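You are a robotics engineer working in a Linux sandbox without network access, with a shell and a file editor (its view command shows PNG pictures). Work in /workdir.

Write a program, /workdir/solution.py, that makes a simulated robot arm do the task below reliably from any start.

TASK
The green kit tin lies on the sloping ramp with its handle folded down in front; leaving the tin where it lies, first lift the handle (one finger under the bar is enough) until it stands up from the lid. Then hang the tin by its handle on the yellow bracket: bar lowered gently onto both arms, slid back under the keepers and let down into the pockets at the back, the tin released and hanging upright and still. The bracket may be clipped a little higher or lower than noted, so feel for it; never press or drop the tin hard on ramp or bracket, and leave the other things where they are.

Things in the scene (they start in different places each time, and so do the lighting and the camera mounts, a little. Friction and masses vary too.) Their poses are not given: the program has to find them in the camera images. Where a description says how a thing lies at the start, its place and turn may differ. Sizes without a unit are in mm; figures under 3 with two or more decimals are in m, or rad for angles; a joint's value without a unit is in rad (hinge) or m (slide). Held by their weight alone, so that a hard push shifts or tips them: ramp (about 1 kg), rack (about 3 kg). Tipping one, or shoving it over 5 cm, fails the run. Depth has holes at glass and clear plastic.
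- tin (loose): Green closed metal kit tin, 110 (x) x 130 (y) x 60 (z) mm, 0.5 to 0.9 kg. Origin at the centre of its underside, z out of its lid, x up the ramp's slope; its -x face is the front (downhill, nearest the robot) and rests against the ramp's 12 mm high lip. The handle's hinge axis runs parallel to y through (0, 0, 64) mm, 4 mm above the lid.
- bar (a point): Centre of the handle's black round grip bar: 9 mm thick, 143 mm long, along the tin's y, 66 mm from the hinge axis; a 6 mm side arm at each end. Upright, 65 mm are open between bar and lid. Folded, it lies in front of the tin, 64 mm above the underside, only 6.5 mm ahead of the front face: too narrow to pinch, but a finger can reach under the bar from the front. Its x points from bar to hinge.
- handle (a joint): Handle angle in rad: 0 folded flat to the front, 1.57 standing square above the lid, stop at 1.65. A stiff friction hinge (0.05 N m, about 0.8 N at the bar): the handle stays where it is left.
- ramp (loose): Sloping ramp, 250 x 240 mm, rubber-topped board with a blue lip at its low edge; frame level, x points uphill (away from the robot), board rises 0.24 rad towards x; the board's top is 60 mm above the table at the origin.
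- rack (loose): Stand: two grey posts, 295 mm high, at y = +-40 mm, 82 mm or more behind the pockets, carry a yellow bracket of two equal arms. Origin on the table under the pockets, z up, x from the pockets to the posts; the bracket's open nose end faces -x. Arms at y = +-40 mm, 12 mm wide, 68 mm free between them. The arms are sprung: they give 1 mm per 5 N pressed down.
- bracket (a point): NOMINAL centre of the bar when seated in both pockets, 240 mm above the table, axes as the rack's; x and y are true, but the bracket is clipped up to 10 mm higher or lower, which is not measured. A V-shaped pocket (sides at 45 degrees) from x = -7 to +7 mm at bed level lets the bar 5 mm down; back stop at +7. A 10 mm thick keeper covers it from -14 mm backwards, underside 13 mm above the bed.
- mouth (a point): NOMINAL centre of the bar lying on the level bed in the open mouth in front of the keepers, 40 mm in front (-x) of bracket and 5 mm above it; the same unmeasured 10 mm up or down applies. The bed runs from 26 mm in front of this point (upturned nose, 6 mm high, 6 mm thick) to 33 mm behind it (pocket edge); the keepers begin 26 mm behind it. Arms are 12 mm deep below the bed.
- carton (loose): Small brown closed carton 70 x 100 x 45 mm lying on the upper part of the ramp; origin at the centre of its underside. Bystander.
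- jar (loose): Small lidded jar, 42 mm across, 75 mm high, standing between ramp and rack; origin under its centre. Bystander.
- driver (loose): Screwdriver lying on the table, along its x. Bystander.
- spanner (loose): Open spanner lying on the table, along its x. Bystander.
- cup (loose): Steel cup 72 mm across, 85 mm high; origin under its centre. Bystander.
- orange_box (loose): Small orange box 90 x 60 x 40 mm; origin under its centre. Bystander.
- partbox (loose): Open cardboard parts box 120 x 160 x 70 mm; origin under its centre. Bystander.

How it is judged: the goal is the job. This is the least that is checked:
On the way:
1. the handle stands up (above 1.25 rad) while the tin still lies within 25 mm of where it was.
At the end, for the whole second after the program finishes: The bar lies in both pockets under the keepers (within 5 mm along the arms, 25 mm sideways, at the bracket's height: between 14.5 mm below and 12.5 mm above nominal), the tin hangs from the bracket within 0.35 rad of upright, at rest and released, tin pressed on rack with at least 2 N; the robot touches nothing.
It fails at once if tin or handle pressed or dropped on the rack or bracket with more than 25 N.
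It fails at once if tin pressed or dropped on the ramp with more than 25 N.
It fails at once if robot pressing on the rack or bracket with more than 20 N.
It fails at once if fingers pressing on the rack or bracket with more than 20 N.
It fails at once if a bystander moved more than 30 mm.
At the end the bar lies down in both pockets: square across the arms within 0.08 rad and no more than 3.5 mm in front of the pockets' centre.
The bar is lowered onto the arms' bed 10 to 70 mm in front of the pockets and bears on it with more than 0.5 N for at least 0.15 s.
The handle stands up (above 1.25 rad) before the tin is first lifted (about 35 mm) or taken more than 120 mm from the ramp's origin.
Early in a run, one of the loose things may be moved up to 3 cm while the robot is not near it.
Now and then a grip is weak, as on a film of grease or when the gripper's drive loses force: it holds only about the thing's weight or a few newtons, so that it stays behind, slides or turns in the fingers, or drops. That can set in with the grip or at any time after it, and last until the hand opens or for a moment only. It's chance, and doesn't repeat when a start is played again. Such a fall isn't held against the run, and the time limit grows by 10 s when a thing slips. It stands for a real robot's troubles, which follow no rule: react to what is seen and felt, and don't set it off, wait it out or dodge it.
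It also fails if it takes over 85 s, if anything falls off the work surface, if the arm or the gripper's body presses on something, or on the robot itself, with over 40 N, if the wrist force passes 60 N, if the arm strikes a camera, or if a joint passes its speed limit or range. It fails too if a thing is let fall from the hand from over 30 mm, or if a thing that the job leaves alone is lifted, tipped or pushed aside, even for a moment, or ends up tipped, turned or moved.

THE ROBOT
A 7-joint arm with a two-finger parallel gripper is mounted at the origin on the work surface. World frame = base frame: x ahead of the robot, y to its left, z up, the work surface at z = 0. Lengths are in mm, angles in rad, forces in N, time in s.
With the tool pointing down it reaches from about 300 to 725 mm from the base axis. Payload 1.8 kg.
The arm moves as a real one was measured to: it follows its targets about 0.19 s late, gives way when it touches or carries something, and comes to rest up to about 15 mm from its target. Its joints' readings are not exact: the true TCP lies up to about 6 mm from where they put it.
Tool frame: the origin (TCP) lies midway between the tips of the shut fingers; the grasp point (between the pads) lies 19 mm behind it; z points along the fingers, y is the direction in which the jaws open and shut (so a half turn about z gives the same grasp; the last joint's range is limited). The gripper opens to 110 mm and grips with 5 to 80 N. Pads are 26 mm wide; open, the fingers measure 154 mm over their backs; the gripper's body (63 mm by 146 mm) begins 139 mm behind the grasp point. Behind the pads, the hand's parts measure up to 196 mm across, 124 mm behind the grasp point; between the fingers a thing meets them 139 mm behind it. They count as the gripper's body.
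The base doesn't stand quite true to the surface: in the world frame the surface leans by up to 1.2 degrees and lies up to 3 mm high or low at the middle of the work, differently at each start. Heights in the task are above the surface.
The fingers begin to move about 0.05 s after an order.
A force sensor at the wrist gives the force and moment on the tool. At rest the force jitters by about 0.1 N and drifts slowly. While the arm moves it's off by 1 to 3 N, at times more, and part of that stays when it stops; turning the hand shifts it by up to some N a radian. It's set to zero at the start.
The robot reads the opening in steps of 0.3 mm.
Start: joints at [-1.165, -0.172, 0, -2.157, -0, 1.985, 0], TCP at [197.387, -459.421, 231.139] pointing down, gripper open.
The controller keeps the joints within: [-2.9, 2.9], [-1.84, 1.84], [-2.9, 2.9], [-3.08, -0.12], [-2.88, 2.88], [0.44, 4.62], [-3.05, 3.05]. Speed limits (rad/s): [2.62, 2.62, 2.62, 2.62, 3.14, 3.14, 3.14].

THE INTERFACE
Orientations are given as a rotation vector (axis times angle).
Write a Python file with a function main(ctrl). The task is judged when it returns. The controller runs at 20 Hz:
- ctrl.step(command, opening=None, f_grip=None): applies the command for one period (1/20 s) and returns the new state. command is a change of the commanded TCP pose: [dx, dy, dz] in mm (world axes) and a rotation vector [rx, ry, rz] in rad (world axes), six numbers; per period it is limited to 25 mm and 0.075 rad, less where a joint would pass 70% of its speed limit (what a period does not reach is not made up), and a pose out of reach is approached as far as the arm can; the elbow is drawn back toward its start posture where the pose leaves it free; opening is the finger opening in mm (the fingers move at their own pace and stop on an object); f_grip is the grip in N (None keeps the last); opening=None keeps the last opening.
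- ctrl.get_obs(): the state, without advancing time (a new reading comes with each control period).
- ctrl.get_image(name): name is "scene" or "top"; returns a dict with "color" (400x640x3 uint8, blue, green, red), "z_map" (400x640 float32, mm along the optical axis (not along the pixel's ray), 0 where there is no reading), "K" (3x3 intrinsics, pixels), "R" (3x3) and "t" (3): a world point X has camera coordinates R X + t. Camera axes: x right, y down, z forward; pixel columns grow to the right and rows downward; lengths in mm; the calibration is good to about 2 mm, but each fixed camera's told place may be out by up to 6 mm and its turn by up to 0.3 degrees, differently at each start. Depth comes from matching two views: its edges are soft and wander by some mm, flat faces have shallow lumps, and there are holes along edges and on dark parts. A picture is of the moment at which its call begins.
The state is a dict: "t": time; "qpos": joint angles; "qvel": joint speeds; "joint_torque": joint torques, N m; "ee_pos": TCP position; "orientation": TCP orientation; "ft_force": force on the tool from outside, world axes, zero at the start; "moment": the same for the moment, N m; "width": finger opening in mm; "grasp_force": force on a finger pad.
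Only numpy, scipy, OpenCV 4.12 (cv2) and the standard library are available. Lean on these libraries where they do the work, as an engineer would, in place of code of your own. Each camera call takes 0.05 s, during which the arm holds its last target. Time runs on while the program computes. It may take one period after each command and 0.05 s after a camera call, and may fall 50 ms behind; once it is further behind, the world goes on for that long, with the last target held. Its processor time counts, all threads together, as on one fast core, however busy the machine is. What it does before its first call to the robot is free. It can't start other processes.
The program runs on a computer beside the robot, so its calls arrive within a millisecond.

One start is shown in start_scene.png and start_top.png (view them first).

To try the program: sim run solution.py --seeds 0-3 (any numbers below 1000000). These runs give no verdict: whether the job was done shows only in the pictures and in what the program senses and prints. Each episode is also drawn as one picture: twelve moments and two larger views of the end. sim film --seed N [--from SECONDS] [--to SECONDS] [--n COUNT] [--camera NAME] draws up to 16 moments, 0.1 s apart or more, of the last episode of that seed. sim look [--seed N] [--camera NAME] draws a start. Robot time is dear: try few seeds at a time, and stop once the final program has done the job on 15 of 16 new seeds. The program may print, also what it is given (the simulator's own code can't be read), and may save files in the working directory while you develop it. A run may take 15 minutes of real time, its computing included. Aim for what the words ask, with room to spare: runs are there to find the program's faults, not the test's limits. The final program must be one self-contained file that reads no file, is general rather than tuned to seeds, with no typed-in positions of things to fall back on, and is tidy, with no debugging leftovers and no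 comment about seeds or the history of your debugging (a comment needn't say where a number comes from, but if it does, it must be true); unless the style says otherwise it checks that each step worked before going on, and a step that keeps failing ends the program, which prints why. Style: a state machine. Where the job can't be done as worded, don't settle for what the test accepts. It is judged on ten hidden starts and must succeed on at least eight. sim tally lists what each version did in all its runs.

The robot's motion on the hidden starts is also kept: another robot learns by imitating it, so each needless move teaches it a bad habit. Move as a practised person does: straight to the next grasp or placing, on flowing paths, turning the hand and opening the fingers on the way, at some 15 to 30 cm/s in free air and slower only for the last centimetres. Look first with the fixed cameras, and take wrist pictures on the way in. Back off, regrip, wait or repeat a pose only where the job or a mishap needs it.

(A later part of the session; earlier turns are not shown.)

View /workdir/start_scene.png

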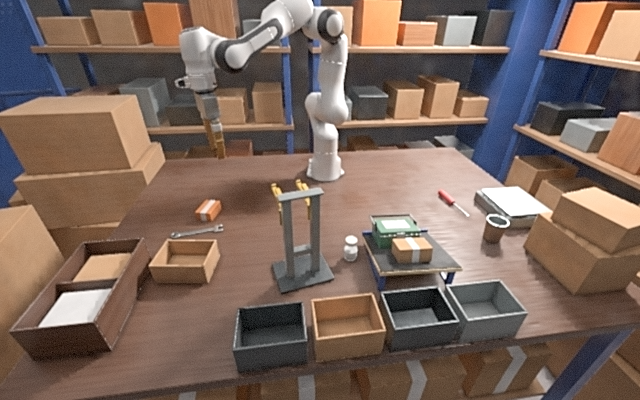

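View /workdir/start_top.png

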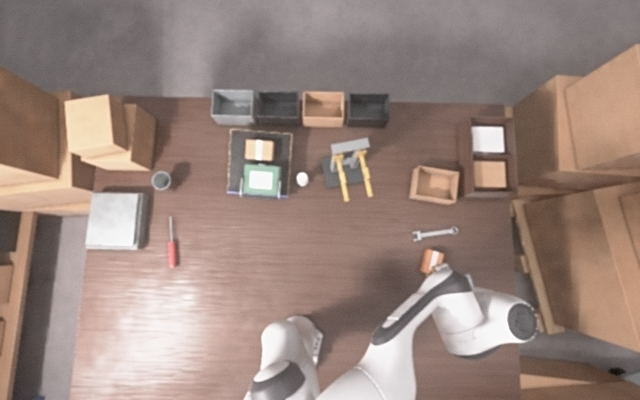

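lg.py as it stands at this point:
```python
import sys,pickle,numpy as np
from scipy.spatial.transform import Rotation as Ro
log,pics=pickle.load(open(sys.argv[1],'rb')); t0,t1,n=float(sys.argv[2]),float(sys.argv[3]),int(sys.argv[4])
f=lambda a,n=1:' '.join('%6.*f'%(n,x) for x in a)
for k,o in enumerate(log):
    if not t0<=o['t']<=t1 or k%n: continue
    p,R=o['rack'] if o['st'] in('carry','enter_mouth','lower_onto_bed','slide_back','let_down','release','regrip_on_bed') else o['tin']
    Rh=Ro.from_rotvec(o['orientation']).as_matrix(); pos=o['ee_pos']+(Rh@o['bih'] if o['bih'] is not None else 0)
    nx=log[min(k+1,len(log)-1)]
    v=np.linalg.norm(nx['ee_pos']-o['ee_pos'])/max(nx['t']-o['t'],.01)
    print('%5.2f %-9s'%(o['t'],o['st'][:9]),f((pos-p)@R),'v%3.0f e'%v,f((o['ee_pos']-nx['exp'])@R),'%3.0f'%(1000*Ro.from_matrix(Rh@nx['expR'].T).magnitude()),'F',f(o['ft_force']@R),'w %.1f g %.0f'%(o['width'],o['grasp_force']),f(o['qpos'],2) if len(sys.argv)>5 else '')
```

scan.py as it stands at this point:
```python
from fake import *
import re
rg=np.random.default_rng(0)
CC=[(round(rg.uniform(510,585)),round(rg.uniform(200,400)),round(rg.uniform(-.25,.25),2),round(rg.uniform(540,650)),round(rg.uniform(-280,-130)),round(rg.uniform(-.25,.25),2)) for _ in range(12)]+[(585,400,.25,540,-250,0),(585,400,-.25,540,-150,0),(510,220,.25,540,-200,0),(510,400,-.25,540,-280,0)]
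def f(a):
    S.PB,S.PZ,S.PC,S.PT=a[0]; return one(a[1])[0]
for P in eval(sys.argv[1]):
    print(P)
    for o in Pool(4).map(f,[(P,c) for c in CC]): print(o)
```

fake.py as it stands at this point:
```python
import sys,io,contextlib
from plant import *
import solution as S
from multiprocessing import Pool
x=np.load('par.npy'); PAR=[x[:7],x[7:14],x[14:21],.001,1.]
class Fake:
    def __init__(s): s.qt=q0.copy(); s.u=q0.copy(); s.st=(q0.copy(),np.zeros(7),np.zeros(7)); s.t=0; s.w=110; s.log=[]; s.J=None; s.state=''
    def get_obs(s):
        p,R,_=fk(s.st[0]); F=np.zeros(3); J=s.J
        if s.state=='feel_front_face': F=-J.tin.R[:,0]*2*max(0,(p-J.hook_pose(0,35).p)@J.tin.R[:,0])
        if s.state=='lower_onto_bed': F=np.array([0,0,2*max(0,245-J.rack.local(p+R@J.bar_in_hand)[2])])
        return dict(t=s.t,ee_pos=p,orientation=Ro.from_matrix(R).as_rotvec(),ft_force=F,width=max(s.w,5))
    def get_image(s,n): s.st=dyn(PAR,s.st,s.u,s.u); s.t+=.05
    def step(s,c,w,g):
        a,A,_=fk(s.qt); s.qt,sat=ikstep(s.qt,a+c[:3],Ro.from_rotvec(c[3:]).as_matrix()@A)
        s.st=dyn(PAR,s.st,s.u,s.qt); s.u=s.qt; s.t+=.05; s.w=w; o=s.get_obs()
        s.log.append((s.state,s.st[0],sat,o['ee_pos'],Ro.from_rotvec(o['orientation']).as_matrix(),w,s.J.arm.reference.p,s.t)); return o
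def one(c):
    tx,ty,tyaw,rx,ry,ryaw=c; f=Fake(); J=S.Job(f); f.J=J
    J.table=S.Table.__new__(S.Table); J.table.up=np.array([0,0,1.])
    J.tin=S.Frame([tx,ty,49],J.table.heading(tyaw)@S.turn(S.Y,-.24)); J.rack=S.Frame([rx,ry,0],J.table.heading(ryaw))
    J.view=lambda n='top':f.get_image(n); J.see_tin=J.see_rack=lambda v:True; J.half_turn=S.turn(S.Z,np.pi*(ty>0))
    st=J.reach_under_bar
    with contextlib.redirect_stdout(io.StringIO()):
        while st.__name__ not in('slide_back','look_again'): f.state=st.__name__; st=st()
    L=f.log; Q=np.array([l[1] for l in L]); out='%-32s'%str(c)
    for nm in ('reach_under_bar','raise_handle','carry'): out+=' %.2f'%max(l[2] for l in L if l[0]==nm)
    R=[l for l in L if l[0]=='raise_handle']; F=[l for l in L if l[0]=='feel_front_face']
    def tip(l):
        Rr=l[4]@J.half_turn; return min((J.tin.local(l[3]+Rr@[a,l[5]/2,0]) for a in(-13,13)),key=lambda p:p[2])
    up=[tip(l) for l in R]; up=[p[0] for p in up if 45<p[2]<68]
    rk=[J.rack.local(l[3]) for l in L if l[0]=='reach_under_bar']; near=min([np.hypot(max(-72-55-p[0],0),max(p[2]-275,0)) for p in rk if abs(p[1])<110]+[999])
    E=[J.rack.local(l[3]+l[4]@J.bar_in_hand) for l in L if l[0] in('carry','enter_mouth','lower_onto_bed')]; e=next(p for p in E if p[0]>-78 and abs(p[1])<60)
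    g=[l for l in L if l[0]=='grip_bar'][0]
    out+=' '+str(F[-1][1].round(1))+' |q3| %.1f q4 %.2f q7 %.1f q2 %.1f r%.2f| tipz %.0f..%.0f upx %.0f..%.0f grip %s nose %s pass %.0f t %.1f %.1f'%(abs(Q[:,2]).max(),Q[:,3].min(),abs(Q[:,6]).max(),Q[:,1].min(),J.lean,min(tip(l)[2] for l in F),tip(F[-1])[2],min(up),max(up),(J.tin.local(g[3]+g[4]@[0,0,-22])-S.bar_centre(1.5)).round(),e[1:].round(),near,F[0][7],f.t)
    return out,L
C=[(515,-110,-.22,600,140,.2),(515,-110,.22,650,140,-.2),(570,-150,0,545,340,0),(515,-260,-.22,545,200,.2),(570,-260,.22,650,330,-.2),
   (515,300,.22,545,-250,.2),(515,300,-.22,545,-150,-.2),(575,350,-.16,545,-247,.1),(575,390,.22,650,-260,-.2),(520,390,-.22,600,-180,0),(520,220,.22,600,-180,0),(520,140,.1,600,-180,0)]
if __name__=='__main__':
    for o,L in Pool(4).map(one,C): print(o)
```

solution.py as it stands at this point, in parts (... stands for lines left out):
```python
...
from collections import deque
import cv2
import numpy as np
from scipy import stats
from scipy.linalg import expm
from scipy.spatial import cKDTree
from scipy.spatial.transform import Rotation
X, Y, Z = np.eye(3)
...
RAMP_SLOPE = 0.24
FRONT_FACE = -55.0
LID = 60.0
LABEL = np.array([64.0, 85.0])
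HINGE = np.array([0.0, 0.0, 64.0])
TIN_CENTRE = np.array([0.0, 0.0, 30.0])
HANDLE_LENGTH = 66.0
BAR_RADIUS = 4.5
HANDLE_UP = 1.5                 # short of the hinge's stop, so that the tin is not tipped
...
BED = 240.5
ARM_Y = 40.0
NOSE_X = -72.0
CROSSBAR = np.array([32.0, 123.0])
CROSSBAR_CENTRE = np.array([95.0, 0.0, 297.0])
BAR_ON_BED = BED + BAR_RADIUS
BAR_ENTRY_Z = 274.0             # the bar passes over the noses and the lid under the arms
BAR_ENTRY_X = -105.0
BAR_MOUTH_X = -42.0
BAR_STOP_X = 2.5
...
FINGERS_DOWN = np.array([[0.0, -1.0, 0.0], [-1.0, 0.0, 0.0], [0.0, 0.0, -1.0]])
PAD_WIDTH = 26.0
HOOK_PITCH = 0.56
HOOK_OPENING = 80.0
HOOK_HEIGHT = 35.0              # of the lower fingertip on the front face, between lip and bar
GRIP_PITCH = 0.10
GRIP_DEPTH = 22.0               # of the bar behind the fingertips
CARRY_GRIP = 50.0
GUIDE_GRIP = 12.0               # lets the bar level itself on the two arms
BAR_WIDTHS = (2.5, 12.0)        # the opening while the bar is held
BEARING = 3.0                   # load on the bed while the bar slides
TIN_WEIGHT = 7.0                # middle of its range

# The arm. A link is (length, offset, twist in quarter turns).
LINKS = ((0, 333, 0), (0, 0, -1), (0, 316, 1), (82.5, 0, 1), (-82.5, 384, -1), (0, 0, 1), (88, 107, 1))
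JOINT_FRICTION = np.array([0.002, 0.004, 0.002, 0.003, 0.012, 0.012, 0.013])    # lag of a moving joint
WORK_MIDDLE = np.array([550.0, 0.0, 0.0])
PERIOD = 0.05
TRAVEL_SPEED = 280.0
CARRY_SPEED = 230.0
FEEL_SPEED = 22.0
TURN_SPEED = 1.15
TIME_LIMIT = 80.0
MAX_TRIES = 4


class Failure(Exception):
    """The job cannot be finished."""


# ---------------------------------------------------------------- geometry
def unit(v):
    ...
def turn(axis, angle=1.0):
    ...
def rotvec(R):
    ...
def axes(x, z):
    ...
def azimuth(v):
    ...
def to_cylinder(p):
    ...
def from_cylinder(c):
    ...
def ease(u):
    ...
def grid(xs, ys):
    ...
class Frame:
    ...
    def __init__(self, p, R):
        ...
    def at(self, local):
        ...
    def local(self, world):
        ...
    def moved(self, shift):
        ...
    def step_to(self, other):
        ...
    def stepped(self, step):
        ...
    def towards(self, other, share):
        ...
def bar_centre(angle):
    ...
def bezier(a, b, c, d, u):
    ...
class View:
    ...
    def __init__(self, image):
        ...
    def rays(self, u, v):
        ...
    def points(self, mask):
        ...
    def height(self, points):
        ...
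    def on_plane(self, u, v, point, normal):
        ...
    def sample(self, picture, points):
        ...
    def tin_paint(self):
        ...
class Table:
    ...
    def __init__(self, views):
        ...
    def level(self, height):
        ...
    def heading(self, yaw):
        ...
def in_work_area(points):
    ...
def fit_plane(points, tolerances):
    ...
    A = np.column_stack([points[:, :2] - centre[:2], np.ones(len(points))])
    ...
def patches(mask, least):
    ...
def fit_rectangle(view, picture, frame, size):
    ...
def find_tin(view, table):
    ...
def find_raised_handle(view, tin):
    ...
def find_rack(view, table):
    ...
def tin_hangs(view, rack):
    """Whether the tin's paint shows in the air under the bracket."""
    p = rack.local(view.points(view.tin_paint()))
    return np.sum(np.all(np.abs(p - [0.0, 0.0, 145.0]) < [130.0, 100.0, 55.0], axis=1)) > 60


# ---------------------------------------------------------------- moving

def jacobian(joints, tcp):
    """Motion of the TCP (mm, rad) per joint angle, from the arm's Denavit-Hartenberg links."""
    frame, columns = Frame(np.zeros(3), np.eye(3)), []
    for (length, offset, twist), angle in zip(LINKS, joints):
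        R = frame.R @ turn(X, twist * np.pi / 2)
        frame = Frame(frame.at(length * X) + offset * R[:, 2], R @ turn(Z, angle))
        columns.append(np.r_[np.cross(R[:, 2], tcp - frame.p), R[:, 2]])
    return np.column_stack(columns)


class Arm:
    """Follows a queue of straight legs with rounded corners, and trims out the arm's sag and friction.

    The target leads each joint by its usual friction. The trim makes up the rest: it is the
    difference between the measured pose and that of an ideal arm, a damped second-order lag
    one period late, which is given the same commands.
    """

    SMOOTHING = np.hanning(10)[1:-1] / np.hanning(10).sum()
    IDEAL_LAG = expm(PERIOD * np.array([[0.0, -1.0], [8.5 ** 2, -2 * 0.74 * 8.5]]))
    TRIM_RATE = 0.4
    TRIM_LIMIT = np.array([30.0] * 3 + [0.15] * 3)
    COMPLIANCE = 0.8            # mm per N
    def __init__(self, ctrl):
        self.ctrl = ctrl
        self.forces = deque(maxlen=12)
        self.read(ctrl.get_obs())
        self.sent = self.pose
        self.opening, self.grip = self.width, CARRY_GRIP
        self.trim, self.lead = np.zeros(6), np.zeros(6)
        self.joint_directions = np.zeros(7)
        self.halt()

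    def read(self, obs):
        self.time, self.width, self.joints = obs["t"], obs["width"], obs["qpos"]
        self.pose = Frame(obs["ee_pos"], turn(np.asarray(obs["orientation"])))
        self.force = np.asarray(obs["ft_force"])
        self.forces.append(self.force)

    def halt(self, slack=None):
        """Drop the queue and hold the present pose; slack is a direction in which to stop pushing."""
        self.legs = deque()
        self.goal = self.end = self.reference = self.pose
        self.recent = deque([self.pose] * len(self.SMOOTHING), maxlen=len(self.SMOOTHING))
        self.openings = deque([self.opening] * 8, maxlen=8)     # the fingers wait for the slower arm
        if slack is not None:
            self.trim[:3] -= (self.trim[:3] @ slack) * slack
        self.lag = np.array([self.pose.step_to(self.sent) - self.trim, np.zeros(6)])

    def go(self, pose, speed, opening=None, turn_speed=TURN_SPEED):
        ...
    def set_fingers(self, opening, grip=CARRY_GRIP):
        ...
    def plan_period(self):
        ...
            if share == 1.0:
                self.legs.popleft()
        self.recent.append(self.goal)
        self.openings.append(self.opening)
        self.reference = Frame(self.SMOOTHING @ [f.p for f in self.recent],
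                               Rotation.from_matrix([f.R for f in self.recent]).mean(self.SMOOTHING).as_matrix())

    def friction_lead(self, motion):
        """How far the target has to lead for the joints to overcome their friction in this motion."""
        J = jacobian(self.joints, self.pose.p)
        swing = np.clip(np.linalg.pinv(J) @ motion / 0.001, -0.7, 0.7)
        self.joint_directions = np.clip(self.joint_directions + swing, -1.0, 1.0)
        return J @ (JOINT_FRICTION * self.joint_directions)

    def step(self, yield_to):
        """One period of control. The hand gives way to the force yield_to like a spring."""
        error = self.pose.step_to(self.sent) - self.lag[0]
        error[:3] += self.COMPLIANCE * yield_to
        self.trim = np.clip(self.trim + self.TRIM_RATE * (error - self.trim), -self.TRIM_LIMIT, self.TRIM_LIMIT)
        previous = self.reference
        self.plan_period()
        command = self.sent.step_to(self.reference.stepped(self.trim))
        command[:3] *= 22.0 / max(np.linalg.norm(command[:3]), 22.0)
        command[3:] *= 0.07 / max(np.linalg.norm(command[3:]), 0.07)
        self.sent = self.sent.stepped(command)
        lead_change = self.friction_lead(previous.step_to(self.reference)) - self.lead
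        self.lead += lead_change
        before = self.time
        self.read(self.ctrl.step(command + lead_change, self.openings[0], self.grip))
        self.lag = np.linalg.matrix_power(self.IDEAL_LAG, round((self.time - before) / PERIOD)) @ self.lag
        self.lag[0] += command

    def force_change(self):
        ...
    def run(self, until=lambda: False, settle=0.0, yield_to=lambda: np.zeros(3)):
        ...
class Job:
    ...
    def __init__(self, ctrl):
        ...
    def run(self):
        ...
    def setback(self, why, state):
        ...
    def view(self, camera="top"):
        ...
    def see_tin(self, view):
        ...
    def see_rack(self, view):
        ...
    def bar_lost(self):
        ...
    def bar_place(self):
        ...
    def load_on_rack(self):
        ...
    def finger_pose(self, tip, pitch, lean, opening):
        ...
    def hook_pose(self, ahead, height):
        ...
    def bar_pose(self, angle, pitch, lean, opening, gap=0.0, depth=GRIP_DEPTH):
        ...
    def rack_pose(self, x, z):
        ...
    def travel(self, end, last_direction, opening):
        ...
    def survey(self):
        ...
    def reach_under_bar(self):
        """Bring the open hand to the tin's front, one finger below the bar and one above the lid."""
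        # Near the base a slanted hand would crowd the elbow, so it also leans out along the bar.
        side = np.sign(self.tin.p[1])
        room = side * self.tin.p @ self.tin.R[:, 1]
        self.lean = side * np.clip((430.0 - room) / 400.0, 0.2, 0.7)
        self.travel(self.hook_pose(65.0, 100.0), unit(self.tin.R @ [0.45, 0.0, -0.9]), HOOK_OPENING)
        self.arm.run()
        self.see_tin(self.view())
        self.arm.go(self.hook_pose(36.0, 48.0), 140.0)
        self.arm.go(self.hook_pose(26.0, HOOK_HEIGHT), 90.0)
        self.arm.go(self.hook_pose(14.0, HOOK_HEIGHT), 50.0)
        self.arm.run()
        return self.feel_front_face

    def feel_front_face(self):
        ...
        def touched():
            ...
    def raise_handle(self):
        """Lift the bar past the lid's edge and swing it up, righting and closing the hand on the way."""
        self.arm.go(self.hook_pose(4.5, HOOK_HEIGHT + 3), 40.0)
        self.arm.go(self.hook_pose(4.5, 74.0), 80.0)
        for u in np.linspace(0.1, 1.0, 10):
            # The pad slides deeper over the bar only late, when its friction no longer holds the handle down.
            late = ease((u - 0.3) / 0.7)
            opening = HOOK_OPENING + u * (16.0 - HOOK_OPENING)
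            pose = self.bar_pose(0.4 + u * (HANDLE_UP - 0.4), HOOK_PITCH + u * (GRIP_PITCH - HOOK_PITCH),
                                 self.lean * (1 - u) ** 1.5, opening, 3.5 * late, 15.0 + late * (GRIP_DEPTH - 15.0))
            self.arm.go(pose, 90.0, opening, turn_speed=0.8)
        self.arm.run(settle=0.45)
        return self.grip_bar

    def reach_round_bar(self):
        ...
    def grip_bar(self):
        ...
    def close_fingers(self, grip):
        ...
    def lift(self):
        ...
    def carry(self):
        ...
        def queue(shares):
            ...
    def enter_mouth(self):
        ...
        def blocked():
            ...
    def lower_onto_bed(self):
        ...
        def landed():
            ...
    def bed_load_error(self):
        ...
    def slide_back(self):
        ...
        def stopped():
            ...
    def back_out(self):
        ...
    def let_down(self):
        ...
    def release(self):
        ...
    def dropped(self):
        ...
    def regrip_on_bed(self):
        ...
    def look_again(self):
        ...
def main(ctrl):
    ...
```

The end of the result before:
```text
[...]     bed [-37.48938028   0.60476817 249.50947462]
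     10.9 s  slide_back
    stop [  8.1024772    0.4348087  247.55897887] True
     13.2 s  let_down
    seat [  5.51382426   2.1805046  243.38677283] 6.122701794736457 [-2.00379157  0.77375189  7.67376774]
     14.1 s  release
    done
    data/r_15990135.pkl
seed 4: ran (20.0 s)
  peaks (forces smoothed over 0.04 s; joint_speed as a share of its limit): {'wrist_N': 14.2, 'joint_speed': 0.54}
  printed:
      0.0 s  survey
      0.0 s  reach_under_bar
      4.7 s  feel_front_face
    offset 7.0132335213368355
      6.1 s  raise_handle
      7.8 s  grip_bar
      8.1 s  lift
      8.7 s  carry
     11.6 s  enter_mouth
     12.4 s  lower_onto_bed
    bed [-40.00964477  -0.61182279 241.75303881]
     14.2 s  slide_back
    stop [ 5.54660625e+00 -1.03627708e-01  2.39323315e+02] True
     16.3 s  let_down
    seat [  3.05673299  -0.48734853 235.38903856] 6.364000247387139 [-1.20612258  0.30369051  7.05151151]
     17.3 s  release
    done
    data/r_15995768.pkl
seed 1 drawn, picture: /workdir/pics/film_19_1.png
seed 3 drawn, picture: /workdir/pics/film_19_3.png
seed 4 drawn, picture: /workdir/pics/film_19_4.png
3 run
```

```bash
cd /workdir; python3 lg.py data/r_15992999.pkl 2.5 7.2 2;python3 lg.py data/r_15992999.pkl 9.8 17 2; python3 lg.py data/r_15995768.pkl 4.2 9 2
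```

```text
 2.55 reach_und  -67.9    1.9   91.5 v137 e   -3.2    0.9    4.2   1 F   -1.7   -0.3   -1.4 w 80.0 g 0 
 2.65 reach_und  -61.6    2.0   79.5 v125 e   -3.1    0.6    1.5   1 F   -1.0   -0.6   -0.5 w 80.0 g 0 
 2.75 feel_fron  -55.9    1.5   69.1 v 99 e   -2.8    0.2   -0.6   3 F   -1.4   -1.1   -0.5 w 80.0 g 0 
 2.85 feel_fron  -50.4    0.5   61.8 v 71 e   -2.2   -0.2   -1.3   5 F   -1.2   -1.1   -1.6 w 80.0 g 0 
 2.95 feel_fron  -45.2   -0.5   58.2 v 51 e   -1.5   -0.6   -1.3   3 F   -2.3   -1.0   -1.2 w 80.0 g 0 
 3.05 feel_fron  -40.6   -1.5   57.6 v 42 e   -1.1   -0.8   -0.7   2 F   -1.7   -1.5   -1.6 w 80.0 g 0 
 3.15 feel_fron  -36.7   -2.0   58.5 v 34 e   -0.9   -0.9   -0.2   2 F   -1.2   -0.8   -0.8 w 80.0 g 0 
 3.25 feel_fron  -33.6   -2.2   59.3 v 25 e   -0.8   -0.8   -0.4   1 F   -1.2   -0.7   -1.4 w 80.0 g 0 
 3.35 feel_fron  -31.2   -1.8   59.5 v 21 e   -0.9   -0.5   -0.6   1 F   -2.2   -1.2   -0.9 w 80.0 g 0 
 3.45 feel_fron  -29.3   -1.1   59.6 v 19 e   -1.1   -0.1   -0.6   1 F   -1.7   -0.7   -0.6 w 80.0 g 0 
 3.55 feel_fron  -27.4   -0.5   59.6 v 20 e   -1.2   -0.0   -0.5   1 F   -1.5   -0.5   -1.4 w 80.0 g 0 
 3.65 feel_fron  -25.5   -0.2   59.9 v 21 e   -1.2    0.0   -0.3   0 F   -1.7   -0.8   -1.6 w 80.0 g 0 
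 3.75 feel_fron  -23.4   -0.1   60.4 v 22 e   -1.1   -0.0   -0.0   0 F   -1.1   -0.8   -1.3 w 80.0 g 0 
 3.85 feel_fron  -21.3   -0.1   60.9 v 11 e   -1.2   -0.1    0.1   0 F   -2.2   -0.5   -1.7 w 80.0 g 0 
 3.95 raise_han  -23.9   -0.1   60.5 v  3 e   -0.2    0.0   -0.4   2 F   -4.6   -0.7   -0.7 w 80.0 g 1 
 4.05 raise_han  -23.9   -0.2   60.4 v  2 e   -0.1   -0.1   -0.9   2 F   -4.4   -0.3   -0.1 w 80.0 g 1 
 4.15 raise_han  -24.1   -0.2   60.3 v  2 e    0.8   -0.0   -2.3   1 F   -3.8   -0.7   -0.4 w 80.0 g 1 
 4.25 raise_han  -24.3   -0.2   60.3 v  6 e    1.0   -0.1   -4.3   2 F   -3.2   -0.7   -0.7 w 80.0 g 1 
 4.35 raise_han  -24.7   -0.9   60.4 v 17 e    1.0   -0.6   -6.3   2 F   -2.3   -0.3   -1.3 w 80.0 g 0 
 4.45 raise_han  -25.0   -1.7   62.7 v 53 e    1.3   -1.0   -7.0   2 F   -2.1   -0.8   -1.6 w 80.0 g 0 
 4.55 raise_han  -25.1   -2.5   69.0 v 86 e    1.1   -1.2   -5.6   8 F   -0.8   -0.9   -1.5 w 80.0 g 0 
 4.65 raise_han  -25.8   -3.4   77.7 v 89 e   -0.2   -1.6   -3.8  23 F   -1.3   -1.4   -2.2 w 80.0 g 0 
 4.75 raise_han  -26.5   -4.9   86.4 v 94 e   -1.0   -2.4   -2.6  35 F   -1.8   -1.5   -2.1 w 80.0 g 0 
 4.85 raise_han  -26.5   -5.6   95.2 v 66 e   -1.3   -2.4   -1.0  42 F   -2.0   -1.3   -1.9 w 80.0 g 0 
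 4.95 raise_han  -25.8   -7.2  100.5 v 33 e   -1.8   -3.3   -1.6  37 F   -3.9   -2.2   -2.0 w 77.4 g 1 
 5.05 raise_han  -24.1   -7.3  103.0 v 37 e   -1.9   -2.7   -2.0  31 F   -5.7   -2.7   -0.7 w 71.2 g 1 
 5.15 raise_han  -21.2   -5.5  106.3 v 77 e   -1.5   -1.1    0.0  31 F   -3.7   -3.1   -0.2 w 64.5 g 1 
 5.25 raise_han  -16.3   -1.0  111.3 v 87 e   -0.2    1.6    2.7  39 F   -3.2   -1.1   -1.7 w 57.5 g 1 
 5.35 raise_han  -12.1    4.4  115.5 v 54 e   -0.4    3.6    3.9  38 F   -3.1   -2.1    0.2 w 49.9 g 1 
 5.45 raise_han  -10.1    7.5  117.6 v 16 e   -1.5    3.6    3.7  22 F   -1.8   -1.1    0.1 w 42.0 g 0 
 5.55 raise_han  -10.7    9.0  117.0 v 18 e   -3.0    3.5    2.6   6 F   -1.5   -1.2    0.9 w 33.6 g 1 
 5.65 raise_han  -11.1    9.5  116.1 v 16 e   -3.3    3.5    2.6   4 F   -2.2    0.4    1.3 w 24.2 g 1 
 5.75 raise_han  -10.1    8.6  114.6 v 33 e   -2.5    2.7    2.0  10 F   -2.0    1.9    1.6 w 17.2 g 1 
 5.85 grip_bar    -9.6    6.4  111.7 v 45 e   -2.6    1.5    0.3   7 F   -2.8    0.7    1.3 w 16.1 g 1 
 5.95 grip_bar    -8.5    4.0  109.7 v 29 e   -1.8    0.8    0.3   3 F   -2.3    0.8   -1.5 w 5.0 g 50 
 6.05 grip_bar    -5.9    2.9  109.8 v 23 e   -0.3    1.0    1.1   1 F   -3.5    2.6    5.8 w 5.0 g 50 
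 6.15 lift        -5.9   -0.2  129.7 v 12 e   -0.1    1.1    0.3   1 F   -4.2    3.4    6.4 w 5.0 g 50 
 6.25 lift        -5.0   -0.7  129.7 v  6 e   -0.6    0.7   -1.1   1 F   -4.2    3.6    5.9 w 5.0 g 50 
 6.35 lift        -4.7   -1.2  129.7 v  4 e   -1.0    0.5   -2.7   1 F   -4.3    3.5    3.2 w 5.0 g 50 
 6.45 lift        -4.5   -1.5  129.8 v  8 e   -1.5    0.5   -4.9   2 F   -3.7    3.2    0.9 w 5.0 g 50 
 6.55 lift        -4.5   -2.5  130.6 v 27 e   -2.2   -0.3   -7.4   3 F   -2.8    2.1   -2.3 w 5.0 g 50 
 6.65 lift        -4.1   -4.9  132.4 v 42 e   -2.4   -1.8   -9.0   4 F   -2.3   -0.1   -5.7 w 5.0 g 50 
 6.75 carry       -0.4 -502.5  180.8 v 73 e    2.5   -3.7   -8.6   4 F   -1.0   -0.7   -5.9 w 5.0 g 50 
 6.85 carry        1.8 -503.6  188.3 v 90 e    6.5   -6.0   -6.3   4 F   -1.0   -0.5   -6.6 w 5.0 g 50 
 6.95 carry        2.3 -501.8  197.2 v104 e    8.9   -7.7   -4.4   6 F   -1.5   -1.6   -5.0 w 5.0 g 50 
 7.05 carry       -0.2 -494.9  205.8 v147 e    9.9   -7.8   -2.8   9 F    0.2   -1.9   -5.8 w 5.0 g 50 
 7.15 carry       -6.0 -482.4  213.6 v191 e   10.5   -7.3   -1.0  11 F   -0.6    0.1   -4.9 w 5.0 g 50 
 9.80 enter_mou  -93.5   -3.6  272.5 v112 e   -1.7   -2.5   -0.8   5 F   -1.1   -1.0   -4.2 w 5.0 g 50 
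 9.90 enter_mou  -82.8   -5.2  272.0 v 93 e   -1.6   -2.9   -1.0   6 F   -0.9   -1.2   -5.8 w 5.0 g 50 
10.00 enter_mou  -74.1   -5.3  271.8 v 72 e   -2.5   -1.9   -0.7   5 F   -0.3   -0.8   -5.8 w 5.0 g 50 
10.10 enter_mou  -67.5   -3.2  272.2 v 66 e   -3.1   -0.1    0.2   2 F   -0.3   -0.8   -5.5 w 5.0 g 50 
10.20 enter_mou  -61.8   -0.0  272.8 v 64 e   -3.1    1.3    1.1   1 F   -1.1   -0.1   -4.6 w 5.0 g 50 
10.30 lower_ont  -56.0    2.6  272.9 v 66 e   -2.0    1.8    1.7   2 F   -0.4   -0.9   -5.1 w 5.0 g 50 
10.40 lower_ont  -49.8    3.8  272.3 v 58 e   -0.3    1.6    2.2   2 F   -0.8   -0.2   -5.5 w 5.0 g 50 
10.50 lower_ont  -44.6    3.2  270.6 v 49 e    0.6    0.7    2.3   1 F   -0.2   -0.3   -5.1 w 5.0 g 50 
10.60 lower_ont  -42.1    1.0  266.9 v 50 e    0.1   -0.7    1.0   5 F    0.1   -0.7   -5.8 w 5.0 g 50 
10.70 lower_ont  -41.4   -0.7  262.6 v 37 e   -0.1   -0.9    0.4   7 F   -1.1   -1.1   -5.4 w 5.0 g 50 
10.80 lower_ont  -41.1   -1.1  259.4 v 22 e    0.2   -0.4    0.9   7 F   -1.5   -0.4   -5.9 w 5.0 g 50 
10.90 lower_ont  -40.3   -0.1  257.7 v 23 e    1.0    0.5    1.7   4 F   -1.1   -0.3   -5.2 w 5.0 g 50 
11.00 lower_ont  -39.0    1.2  256.3 v 27 e    1.7    1.0    2.0   3 F   -1.2   -0.9   -5.0 w 5.0 g 50 
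11.10 lower_ont  -37.9    2.0  253.9 v 33 e    1.9    0.8    1.3   4 F   -1.4   -0.4   -5.1 w 5.0 g 50 
11.20 lower_ont  -37.4    1.7  250.5 v 40 e    1.8    0.2    0.4   5 F   -1.4   -0.4   -4.9 w 5.0 g 50 
11.30 lower_ont  -37.4    0.7  246.6 v 37 e    1.7   -0.3   -0.3   6 F   -1.5   -0.3   -5.5 w 5.0 g 50 
11.40 lower_ont  -37.8    0.0  243.2 v 21 e    1.5   -0.3   -0.4   5 F   -0.8   -0.8   -6.1 w 5.0 g 50 
11.50 lower_ont  -37.9    0.0  242.2 v 11 e    1.6    0.1    1.3   4 F   -1.1   -1.1   -3.2 w 5.0 g 50 
11.60 lower_ont  -38.4    0.1  242.8 v 14 e    1.2    0.1    2.6   3 F   -1.3   -0.5   -4.6 w 5.0 g 50 
11.70 lower_ont  -39.3    0.1  242.1 v  3 e   -2.8   -0.1   -6.9   8 F   -0.9   -1.0   -2.9 w 5.0 g 50 
11.80 lower_ont  -39.3    0.1  242.0 v 10 e    0.4   -0.0    0.9   4 F   -0.8   -0.4   -2.7 w 6.4 g 12 
11.90 lower_ont  -39.2    0.1  243.0 v  4 e    0.3   -0.0    0.8   3 F   -1.2   -0.6   -3.8 w 6.4 g 12 
12.00 slide_bac  -39.1    0.0  243.1 v  5 e   -0.5   -0.0   -0.4   2 F   -0.7   -0.9   -4.4 w 6.4 g 12 
12.10 slide_bac  -39.3   -0.0  242.8 v  3 e   -1.6   -0.1   -1.0   2 F   -0.8   -0.3   -4.2 w 6.4 g 12 
12.20 slide_bac  -39.3   -0.1  242.5 v  4 e   -2.5   -0.1   -0.8   7 F   -1.6   -0.0   -3.3 w 6.4 g 12 
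12.30 slide_bac  -39.0   -0.6  242.3 v 12 e   -3.4   -0.5   -0.3   9 F   -1.7    0.2   -2.3 w 6.4 g 12 
12.40 slide_bac  -38.1   -1.8  242.3 v 26 e   -4.3   -1.2    0.2   6 F   -1.9   -0.1   -2.2 w 6.4 g 12 
12.50 slide_bac  -35.8   -3.7  242.7 v 39 e   -4.4   -2.2    0.3   4 F   -2.5   -0.2   -2.9 w 6.4 g 12 
12.60 slide_bac  -32.2   -5.4  242.7 v 46 e   -4.1   -2.6   -0.1   3 F   -2.2   -0.3   -3.3 w 6.4 g 12 
12.70 slide_bac  -27.5   -6.0  242.5 v 53 e   -3.5   -2.4   -0.4   2 F   -2.5   -1.0   -2.1 w 6.4 g 12 
12.80 slide_bac  -22.1   -5.3  242.5 v 58 e   -2.5   -1.5    0.2   1 F   -2.0   -1.1   -2.9 w 6.4 g 12 
12.90 slide_bac  -16.4   -3.6  242.4 v 57 e   -1.4   -0.7   -0.1   0 F   -0.8   -0.6   -2.8 w 6.4 g 12 
13.00 slide_bac  -11.2   -1.8  242.3 v 47 e   -0.7   -0.0    0.0   0 F   -1.8   -1.6   -1.8 w 6.4 g 12 
13.10 slide_bac   -7.2   -0.2  242.3 v 32 e   -0.5    0.3    0.4   0 F   -2.1   -0.4   -2.2 w 6.4 g 12 
13.20 slide_bac   -4.4    0.7  242.3 v 21 e   -0.7    0.4    0.3   0 F   -2.1   -0.8   -2.1 w 6.4 g 12 
13.30 slide_bac   -2.5    1.2  242.3 v 16 e   -0.8    0.5    0.1   1 F   -1.8   -0.3   -2.2 w 6.4 g 12 
13.40 slide_bac   -1.0    1.4  242.3 v 15 e   -1.0    0.5    0.1   1 F   -2.0   -0.8   -2.4 w 6.4 g 12 
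13.50 slide_bac    0.4    1.4  242.3 v 17 e   -1.0    0.5    0.0   1 F   -2.2   -0.3   -2.5 w 6.4 g 12 
13.60 slide_bac    2.2    1.2  242.1 v 23 e   -0.9    0.4   -0.3   0 F   -1.8   -0.8   -3.2 w 6.4 g 12 
13.70 slide_bac    4.5    0.6  241.5 v 31 e   -0.4   -0.1   -1.1   1 F   -0.8   -0.6   -4.6 w 6.4 g 12 
13.80 slide_bac    7.2   -0.4  240.2 v 28 e   -0.0   -0.5   -2.3   1 F   -0.3   -0.9   -4.9 w 6.4 g 12 
13.90 slide_bac    8.9   -0.6  238.6 v  7 e   -0.6   -0.2   -3.5   1 F   -2.5   -0.9   -3.0 w 6.4 g 12 
14.00 slide_bac    8.7   -0.6  238.7 v  9 e   -2.0   -0.2   -1.5   3 F   -2.2   -1.1   -3.9 w 6.4 g 12 
14.10 slide_bac    9.2   -0.5  239.4 v  5 e   -2.1   -0.1   -1.5   2 F   -2.5   -0.7   -4.5 w 6.4 g 12 
14.20 slide_bac    9.4   -0.3  239.6 v  3 e   -2.8   -0.0   -2.1   4 F   -3.3   -0.9   -4.3 w 6.4 g 12 
14.30 slide_bac    9.6   -0.3  239.4 v  1 e   11.2    0.3    2.8  11 F   -4.5   -1.1   -4.0 w 6.4 g 12 
14.40 let_down     9.6   -0.2  239.4 v  6 e   -3.2   -0.0   -0.1   5 F   -4.2   -1.3   -3.5 w 6.4 g 12 
14.50 let_down     9.2    0.3  239.3 v 11 e   -2.0    0.4    0.3   4 F   -2.1   -0.5   -4.9 w 6.4 g 12 
14.60 let_down     9.2    1.5  239.5 v 19 e    0.0    1.1    1.0   2 F   -1.7   -0.6   -5.4 w 6.4 g 12 
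14.70 let_down     9.5    3.4  239.8 v 20 e    0.3    2.0    1.6   1 F   -2.1   -1.0   -4.9 w 6.4 g 12 
14.80 let_down     9.5    5.2  239.6 v 14 e    0.2    2.7    1.8   2 F   -2.5   -1.1   -3.9 w 6.4 g 12 
14.90 let_down     9.1    6.1  238.8 v  7 e   -0.3    2.5    1.8   1 F   -3.0   -0.9   -2.6 w 6.4 g 12 
15.00 let_down     8.8    6.1  238.2 v  6 e   -0.5    2.2    2.4   2 F   -2.7   -0.5   -1.3 w 6.4 g 12 
15.10 let_down     8.5    5.9  237.6 v  8 e   -0.4    2.2    2.7   4 F   -2.9   -0.2   -0.3 w 6.4 g 12 
15.20 let_down     8.0    5.7  236.8 v 12 e   -0.6    2.2    2.8   5 F   -2.7    0.4    0.5 w 6.4 g 12 
15.30 let_down     7.4    5.4  235.8 v  6 e   -0.5   -5.6   -8.1  12 F   -2.6    1.4    2.0 w 6.4 g 12 
15.40 release      7.4    5.1  235.3 v 20 e    0.1    0.5    0.5   3 F   -1.3   -0.1    0.3 w 14.0 g 0 
15.50 release      8.0    3.5  234.7 v 16 e    0.7   -1.1   -1.7   2 F   -1.1   -0.8   -0.3 w 29.8 g 0 
15.60 release      8.8    2.4  235.0 v 15 e    1.1   -1.5   -4.2   3 F   -1.4   -1.0   -0.5 w 31.8 g 0 
15.70 release      9.1    2.4  237.1 v 48 e    1.2   -0.9   -5.5   4 F   -1.3   -1.3   -1.2 w 31.8 g 0 
15.80 release      8.3    4.1  242.4 v 85 e    1.4    0.5   -5.4   7 F   -0.9   -0.7   -1.4 w 32.1 g 0 
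15.90 release      4.9    5.7  251.1 v119 e    0.8    1.0   -5.3   5 F   -1.2   -0.7   -1.6 w 32.1 g 0 
16.00 release      0.5    7.2  262.6 v133 e    1.0    1.4   -4.8   6 F   -0.7   -1.6    0.2 w 32.1 g 0 
16.10 release     -3.7    8.1  275.2 v130 e    1.3    1.4   -3.6   6 F   -1.9   -1.3   -0.4 w 32.1 g 0 
16.20 release     -8.4    8.0  287.0 v117 e    0.4    0.9   -1.9   4 F   -1.9   -0.3    0.4 w 32.1 g 0 
16.30 release    -14.1    7.6  296.6 v 94 e   -1.1    0.9   -0.8   4 F   -1.3    0.1    0.5 w 32.1 g 0 
16.40 release    -18.7    7.7  303.9 v 58 e   -1.2    1.2   -0.5   4 F   -1.7   -0.4    0.6 w 32.1 g 0 
16.50 release    -21.0    7.8  308.0 v 19 e   -0.7    1.2   -0.6   4 F   -1.8   -0.7    0.3 w 32.1 g 0 
16.60 release    -21.3    7.3  309.2 v 11 e   -0.2    0.7   -1.0   4 F   -1.5   -0.5    0.2 w 32.1 g 0 
 4.20 reach_und  -82.5   -7.2  120.4 v157 e   -2.5    1.0    5.4  11 F    3.0    2.0   -0.1 w 80.0 g 0 
 4.30 reach_und  -77.4    0.3  108.4 v136 e   -2.7    1.6    4.9  17 F    3.2    2.3   -1.5 w 80.0 g 0 
 4.40 reach_und  -72.2    3.1   96.6 v124 e   -3.0    1.0    4.3  18 F    3.0    2.1    0.5 w 80.0 g 0 
 4.50 reach_und  -66.2    2.6   86.0 v116 e   -2.8    0.1    3.3  14 F    3.5    2.0    0.0 w 80.0 g 0 
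 4.60 reach_und  -60.4    0.9   76.6 v100 e   -2.8   -0.5    1.9   9 F    3.3    1.9   -0.4 w 80.0 g 0 
 4.70 reach_und  -55.0   -0.4   68.9 v 78 e   -2.7   -0.6    0.7   7 F    3.7    1.6   -0.1 w 80.0 g 0 
 4.80 feel_fron  -49.9   -1.1   63.7 v 61 e   -2.1   -0.5    0.4   6 F    3.8    1.3    0.5 w 80.0 g 0 
 4.90 feel_fron  -44.7   -1.1   61.1 v 51 e   -1.2   -0.3    0.5   4 F    3.8    2.1   -0.2 w 80.0 g 0 
 5.00 feel_fron  -39.8   -0.6   60.4 v 42 e   -0.7    0.0    0.5   4 F    3.4    2.4    0.1 w 80.0 g 0 
 5.10 feel_fron  -36.0   -0.0   60.2 v 30 e   -0.6    0.2    0.4   4 F    3.5    2.7   -0.1 w 80.0 g 0 
 5.20 feel_fron  -33.2    0.3   60.1 v 22 e   -0.7    0.1    0.2   4 F    3.2    2.0    0.0 w 80.0 g 0 
 5.30 feel_fron  -31.1    0.2   59.9 v 20 e   -0.9    0.0    0.0   3 F    3.3    2.2    0.5 w 80.0 g 0 
 5.40 feel_fron  -29.1   -0.0   59.7 v 20 e   -0.9   -0.2   -0.0   2 F    3.0    2.1    0.2 w 80.0 g 0 
 5.50 feel_fron  -27.1   -0.2   59.7 v 20 e   -0.9   -0.2    0.0   1 F    3.3    2.0    0.3 w 80.0 g 0 
 5.60 feel_fron  -25.1   -0.3   59.7 v 21 e   -0.9   -0.1    0.1   0 F    3.5    2.3    0.2 w 80.0 g 0 
 5.70 feel_fron  -23.0   -0.2   59.8 v 20 e   -1.0   -0.0    0.1   0 F    3.6    1.8    0.7 w 80.0 g 0 
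 5.80 feel_fron  -21.0   -0.1   59.8 v 20 e   -1.1    0.0    0.1   0 F    3.4    2.0    0.6 w 80.0 g 0 
 5.90 feel_fron  -19.1    0.1   59.8 v 20 e   -1.2    0.1    0.1   0 F    3.0    1.8    0.6 w 80.0 g 0 
 6.00 feel_fron  -17.0    0.1   59.7 v 15 e   -1.2    0.0    0.0   0 F    2.8    1.7    0.4 w 80.0 g 0 
 6.10 feel_fron  -16.2    0.1   59.1 v  7 e    8.2   -0.1    0.4   3 F    1.0    2.1    1.4 w 80.0 g 1 
 6.20 raise_han  -23.1    0.2   58.6 v  8 e   -0.5    0.1   -0.8   3 F    1.2    2.0    2.1 w 80.0 g 1 
 6.30 raise_han  -23.6    0.3   58.1 v  6 e    0.1    0.1   -2.0   3 F    2.2    1.8    1.1 w 80.0 g 0 
 6.40 raise_han  -23.8   -0.1   57.7 v  6 e    0.8   -0.3   -3.8   5 F    2.9    1.6    1.2 w 80.0 g 0 
 6.50 raise_han  -24.2   -0.5   57.7 v 19 e    0.7   -0.4   -5.6   3 F    3.0    2.3   -0.1 w 80.0 g 0 
 6.60 raise_han  -24.3   -0.6   60.4 v 54 e    1.2   -0.2   -5.7   8 F    3.0    2.2   -0.5 w 80.0 g 0 
 6.70 raise_han  -23.6    0.0   66.7 v 77 e    1.9    0.3   -4.7  13 F    2.2    1.6   -1.2 w 80.0 g 1 
 6.80 raise_han  -23.6   -0.2   74.6 v 90 e    0.8   -0.2   -3.9  22 F    0.9    2.8   -1.7 w 80.0 g 1 
 6.90 raise_han  -23.8   -0.2   83.6 v 92 e   -0.1   -0.1   -2.4  41 F    2.1    2.1   -2.0 w 80.0 g 1 
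 7.00 raise_han  -22.9    1.7   92.7 v110 e    0.2    1.5   -0.8  53 F    2.0    1.5   -1.6 w 80.0 g 1 
 7.10 raise_han  -18.5    1.9  103.0 v109 e    2.4    0.6    2.2  62 F   -0.2    2.5   -1.0 w 79.7 g 1 
 7.20 raise_han  -13.3    1.5  111.9 v 83 e    3.1    0.3    4.3  63 F    0.9    4.2   -0.1 w 73.3 g 1 
 7.30 raise_han   -8.7   -1.3  116.8 v 43 e    2.9   -1.8    4.1  60 F    3.8    3.3    1.3 w 65.4 g 1 
 7.40 raise_han   -8.0   -5.5  113.7 v136 e   -0.1   -3.9   -0.6  48 F    2.1    3.5    2.2 w 56.6 g 1 
 7.50 raise_han  -13.4  -14.1  101.7 v162 e   -5.5   -8.8   -8.3  25 F    3.0    1.0    1.0 w 47.9 g 0 
 7.60 raise_han  -19.4  -18.5   91.6 v 15 e   -7.6   -8.0   -9.6  25 F    4.1    0.8   -1.1 w 38.5 g 0 
 7.70 raise_han  -17.3  -15.8   94.5 v135 e   -3.4   -4.0   -2.2  27 F    4.9   -0.9   -2.0 w 28.6 g 0 
 7.80 raise_han  -10.3   -7.8  105.1 v172 e    0.5    0.9    4.2  21 F    5.6   -1.3   -1.5 w 18.7 g 0 
 7.90 grip_bar    -6.3    4.7  114.8 v125 e   -0.6    6.7    6.0  24 F    5.4    1.5    0.4 w 16.4 g 0 
 8.00 grip_bar    -7.6   13.6  117.9 v 21 e   -3.2    7.5    3.6  20 F    4.7   -0.6    2.5 w 5.0 g 50 
 8.10 grip_bar    -6.6   14.5  116.5 v 16 e   -1.4    4.6    1.8  13 F    0.1   -4.2   15.5 w 5.0 g 50 
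 8.20 lift        -6.1    0.5  129.7 v 20 e   -0.4    5.1    2.4  13 F    1.2   -2.0   12.7 w 5.0 g 50 
 8.30 lift        -4.4    0.3  130.0 v 13 e   -0.1    5.4    1.7  11 F    1.2    0.5   13.1 w 5.0 g 50 
 8.40 lift        -3.5    0.1  130.1 v  3 e   -0.6    5.5    0.0   8 F    0.5    1.8   12.7 w 5.0 g 50 
 8.50 lift        -3.5   -0.0  130.3 v  4 e   -1.4    5.4   -2.4   6 F    1.5    4.4    7.5 w 5.0 g 50 
 8.60 lift        -3.6   -0.5  130.5 v 31 e   -2.2    4.9   -5.3   4 F    3.0    6.5    0.6 w 5.0 g 50 
 8.70 lift        -4.2   -5.1  130.8 v107 e   -3.2    1.0   -8.1   7 F    3.8    4.9   -4.6 w 5.0 g 50 
 8.80 carry     -173.4  511.0  175.2 v120 e    1.6   -4.2   -9.6  17 F    3.8    4.2   -4.5 w 5.0 g 50 
 8.90 carry     -170.2  500.8  180.0 v117 e    4.6   -3.6   -7.9  17 F    4.7    3.0   -5.9 w 5.0 g 50 
 9.00 carry     -167.7  493.0  188.4 v118 e    6.6   -0.5   -5.2  15 F    4.9    2.2   -6.6 w 5.0 g 50
```

```bash
cd /workdir; python3 lg.py data/r_15995768.pkl 5.5 10 3 q | sed 's/ v.* g [0-9]*/ /'
python3 - <<'E'
s=open('solution.py').read()
a=s.index('def jacobian');b=s.index('class Arm:'); s=s[:a]+s[b:]
a=s.index('# The arm. A link');b=s.index('WORK_MIDDLE ='); s=s[:a]+s[b:]
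a=s.index('    def friction_lead');b=s.index('    def step(self, yield_to)'); s=s[:a]+s[b:]
s=s.replace('''    The target leads each joint by its usual friction. The trim makes up the rest: it is the
    difference between the measured pose and that of an ideal arm, a damped second-order lag
    one period late, which is given the same commands.
''','''    The trim is the difference between the measured pose and that of an ideal arm, a damped
    second-order lag one period late, which is given the same commands.
''')
s=s.replace("        self.trim, self.lead = np.zeros(6), np.zeros(6)\n        self.joint_directions = np.zeros(7)\n","        self.trim = np.zeros(6)\n")
s=s.replace('''self.time, self.width, self.joints = obs["t"], obs["width"], obs["qpos"]''','''self.time, self.width = obs["t"], obs["width"]''')
s=s.replace("        previous = self.reference\n","").replace('''        lead_change = self.friction_lead(previous.step_to(self.reference)) - self.lead
        self.lead += lead_change
''','').replace("command + lead_change","command").replace("22.0 / max(np.linalg.norm(command[:3]), 22.0)","24.0 / max(np.linalg.norm(command[:3]), 24.0)").replace("0.07 / max(np.linalg.norm(command[3:]), 0.07)","0.074 / max(np.linalg.norm(command[3:]), 0.074)")
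s=s.replace("(self.trim[:3] @ slack)","(self.trim[:3] @ slack + 3.0)")
s=s.replace("np.clip((430.0 - room) / 400.0, 0.2, 0.7)","np.clip((P_ROOM - room) / 400.0, P_MIN, P_MAX)").replace("turn_speed=0.8","turn_speed=P_TS").replace("** 1.5","** P_EXP").replace("MAX_TRIES = 4","MAX_TRIES = 4\nP_ROOM,P_MIN,P_MAX,P_TS,P_EXP=430.,.2,.7,.8,1.5")
open('solution.py','w').write(s)
s=open('fake.py').read()
s=s.replace("    return out,L","""    D=np.array([J.tin.local(l[6]) for l in R]); A=np.array([J.tin.local(l[3]) for l in R]); dev=max(np.linalg.norm(D-a,axis=1).min() for a in A)
    return out,(dev,np.linalg.norm(J.tin.local(g[3]+g[4]@[0,0,-22])-S.bar_centre(1.5)),max(l[2] for l in R),max(l[2] for l in L if l[0]=='carry'),-Q[:,3].min(),len(R)*.05,max(l[2] for l in L if l[0]=='reach_under_bar'))""")
open('fake.py','w').write(s)
E
cat > scan.py <<'E'
from fake import *
rg=np.random.default_rng(0)
CC=[(round(rg.uniform(515,580)),round(rg.uniform(280,400)),round(rg.uniform(-.22,.22),2),round(rg.uniform(540,650)),round(rg.uniform(-280,-130)),round(rg.uniform(-.25,.25),2)) for _ in range(7)]+[(545,372,.11,600,-180,-.15),(520,-119,0,612,143,-.2),(515,-110,-.22,600,140,.2),(563,-152,.18,545,340,0),(525,-250,-.1,640,165,-.15)]
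def f(a):
    for k,v in a[0].items(): setattr(S,k,v)
    return one(a[1])[1]
np.set_printoptions(precision=1)
for P in eval(sys.argv[1]):
    r=np.array(Pool(4).map(f,[(P,c) for c in CC])); print(P,'\n dev',r[:,0],'\n grip',r[:,1],'max sat raise %.2f carry %.2f q4 %.2f T %.2f reach %.2f'%tuple(r[:,2:].max(0)))
E
OMP_NUM_THREADS=1 python3 scan.py "[{},dict(P_TS=.55,P_EXP=1),dict(P_TS=.55,P_EXP=1,GRIP_PITCH=.3),dict(P_TS=.55,P_EXP=1,GRIP_PITCH=.3,P_MIN=0,P_ROOM=330),dict(P_TS=.55,P_EXP=1,GRIP_PITCH=.25,P_MIN=0,P_ROOM=300,P_MAX=.55),dict(P_TS=.55,P_EXP=1,GRIP_PITCH=.4,P_MIN=0,P_ROOM=330)]"
```

```text
 5.60 feel_fron  -25.1   -0.3   59.7   -0.97  -0.67   1.86  -2.33  -0.44   2.75  -0.12
 5.75 feel_fron  -22.0   -0.1   59.8   -0.98  -0.68   1.86  -2.33  -0.42   2.75  -0.14
 5.90 feel_fron  -19.1    0.1   59.8   -0.99  -0.68   1.87  -2.32  -0.41   2.75  -0.15
 6.05 feel_fron  -16.3    0.0   59.5   -1.00  -0.69   1.87  -2.32  -0.39   2.76  -0.17
 6.20 raise_han  -23.1    0.2   58.6   -1.00  -0.69   1.87  -2.31  -0.38   2.76  -0.18
 6.35 raise_han  -23.7    0.1   57.9   -1.00  -0.70   1.87  -2.31  -0.37   2.76  -0.19
 6.50 raise_han  -24.2   -0.5   57.7   -0.99  -0.71   1.87  -2.31  -0.36   2.76  -0.19
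 6.65 raise_han  -24.1   -0.4   63.1   -0.97  -0.71   1.85  -2.32  -0.36   2.76  -0.20
 6.80 raise_han  -23.6   -0.2   74.6   -0.93  -0.71   1.81  -2.33  -0.35   2.75  -0.22
 6.95 raise_han  -23.6    0.6   88.1   -0.88  -0.70   1.77  -2.34  -0.34   2.73  -0.24
 7.10 raise_han  -18.5    1.9  103.0   -0.85  -0.66   1.71  -2.35  -0.34   2.73  -0.29
 7.25 raise_han  -10.8    0.4  115.0   -0.84  -0.55   1.66  -2.35  -0.33   2.73  -0.39
 7.40 raise_han   -8.0   -5.5  113.7   -0.86  -0.40   1.63  -2.35  -0.31   2.73  -0.52
 7.55 raise_han  -17.1  -17.3   95.3   -1.01  -0.25   1.72  -2.33  -0.21   2.68  -0.71
 7.70 raise_han  -17.3  -15.8   94.5   -1.19  -0.19   1.85  -2.27  -0.02   2.61  -0.94
 7.85 raise_han   -7.4   -1.8  110.5   -1.23  -0.18   1.87  -2.21   0.08   2.56  -1.05
 8.00 grip_bar    -7.6   13.6  117.9   -1.21  -0.19   1.88  -2.18   0.12   2.53  -1.08
 8.15 lift        -7.0    0.4  129.6   -1.21  -0.23   1.87  -2.17   0.16   2.52  -1.10
 8.30 lift        -4.4    0.3  130.0   -1.19  -0.26   1.86  -2.16   0.19   2.51  -1.12
 8.45 lift        -3.5    0.1  130.2   -1.17  -0.29   1.83  -2.16   0.21   2.51  -1.12
 8.60 lift        -3.6   -0.5  130.5   -1.15  -0.31   1.81  -2.16   0.22   2.51  -1.12
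 8.75 carry     -174.9  516.8  174.2   -1.12  -0.33   1.77  -2.16   0.22   2.49  -1.13
 8.90 carry     -170.2  500.8  180.0   -1.08  -0.34   1.71  -2.16   0.22   2.45  -1.15
 9.05 carry     -167.2  491.1  193.8   -1.01  -0.34   1.62  -2.16   0.22   2.43  -1.16
 9.20 carry     -171.9  485.5  209.8   -0.86  -0.34   1.47  -2.19   0.22   2.42  -1.17
 9.40 carry     -211.6  467.6  213.2   -0.63  -0.34   1.22  -2.25   0.26   2.37  -1.22
 9.55 carry     -220.5  442.4  207.3   -0.53  -0.35   1.09  -2.30   0.28   2.35  -1.26
 9.70 carry     -217.8  412.4  209.8   -0.46  -0.37   0.97  -2.34   0.30   2.33  -1.30
 9.85 carry     -212.4  377.6  220.5   -0.40  -0.40   0.85  -2.37   0.30   2.30  -1.34
10.00 carry     -211.3  344.2  231.3   -0.36  -0.44   0.74  -2.39   0.30   2.25  -1.38
{} 
 dev [14.4 13.  11.3 13.8 11.3 14.   9.7 11.7  9.   7.7 10.2  9.7] 
 grip [2.6 9.2 6.4 4.3 6.8 2.7 4.5 4.5 4.6 9.3 5.1 5.5] max sat raise 0.89 carry 0.76 q4 2.92 T 2.10 reach 1.06
{'P_TS': 0.55, 'P_EXP': 1} 
 dev [ 9.   9.3  7.7 10.7  7.4  8.8  7.9  8.1  7.9 12.3  6.   5.9] 
 grip [ 3.5  8.8  3.3  1.4  3.8  4.8  6.9  7.1  2.6 11.6  3.3  4.7] max sat raise 0.57 carry 0.75 q4 2.92 T 2.60 reach 1.06
{'P_TS': 0.55, 'P_EXP': 1, 'GRIP_PITCH': 0.3} 
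 dev [ 8.7 10.9  8.2  8.6  8.   9.8  9.4 11.2  5.8  4.3  5.6  5.9] 
 grip [ 9.   5.2  9.6  6.1  9.7 10.4  8.9  8.9  3.5  2.6  4.9  4.6] max sat raise 0.67 carry 0.71 q4 2.92 T 2.40 reach 1.06
{'P_TS': 0.55, 'P_EXP': 1, 'GRIP_PITCH': 0.3, 'P_MIN': 0, 'P_ROOM': 330} 
 dev [13.8 14.6  8.6 13.5  8.4 14.  11.  13.3  5.4  4.3  6.3  6.4] 
 grip [6.6 9.  5.3 5.9 7.3 7.  6.9 8.1 4.3 2.6 5.5 5.6] max sat raise 0.67 carry 0.71 q4 2.92 T 2.40 reach 0.76
{'P_TS': 0.55, 'P_EXP': 1, 'GRIP_PITCH': 0.25, 'P_MIN': 0, 'P_ROOM': 300, 'P_MAX': 0.55} 
 dev [13.4 14.5  9.5 13.   8.5 13.7 13.8 14.5  4.9  3.9  7.3  6.1] 
 grip [ 8.9 12.   5.3  7.8  4.7  9.5 12.5 13.1  3.9  3.8  7.4  5.3] max sat raise 0.77 carry 0.74 q4 3.06 T 2.20 reach 0.79
{'P_TS': 0.55, 'P_EXP': 1, 'GRIP_PITCH': 0.4, 'P_MIN': 0, 'P_ROOM': 330} 
 dev [12.5 12.6 13.9 12.2 12.4 12.7 11.  11.4  7.6  4.3  7.5  8.2] 
 grip [ 4.6  5.8 14.3  4.4 12.6  4.6  5.7  5.4  6.8  3.9  7.2  7.6] max sat raise 0.65 carry 0.69 q4 2.92 T 2.35 reach 0.76
```

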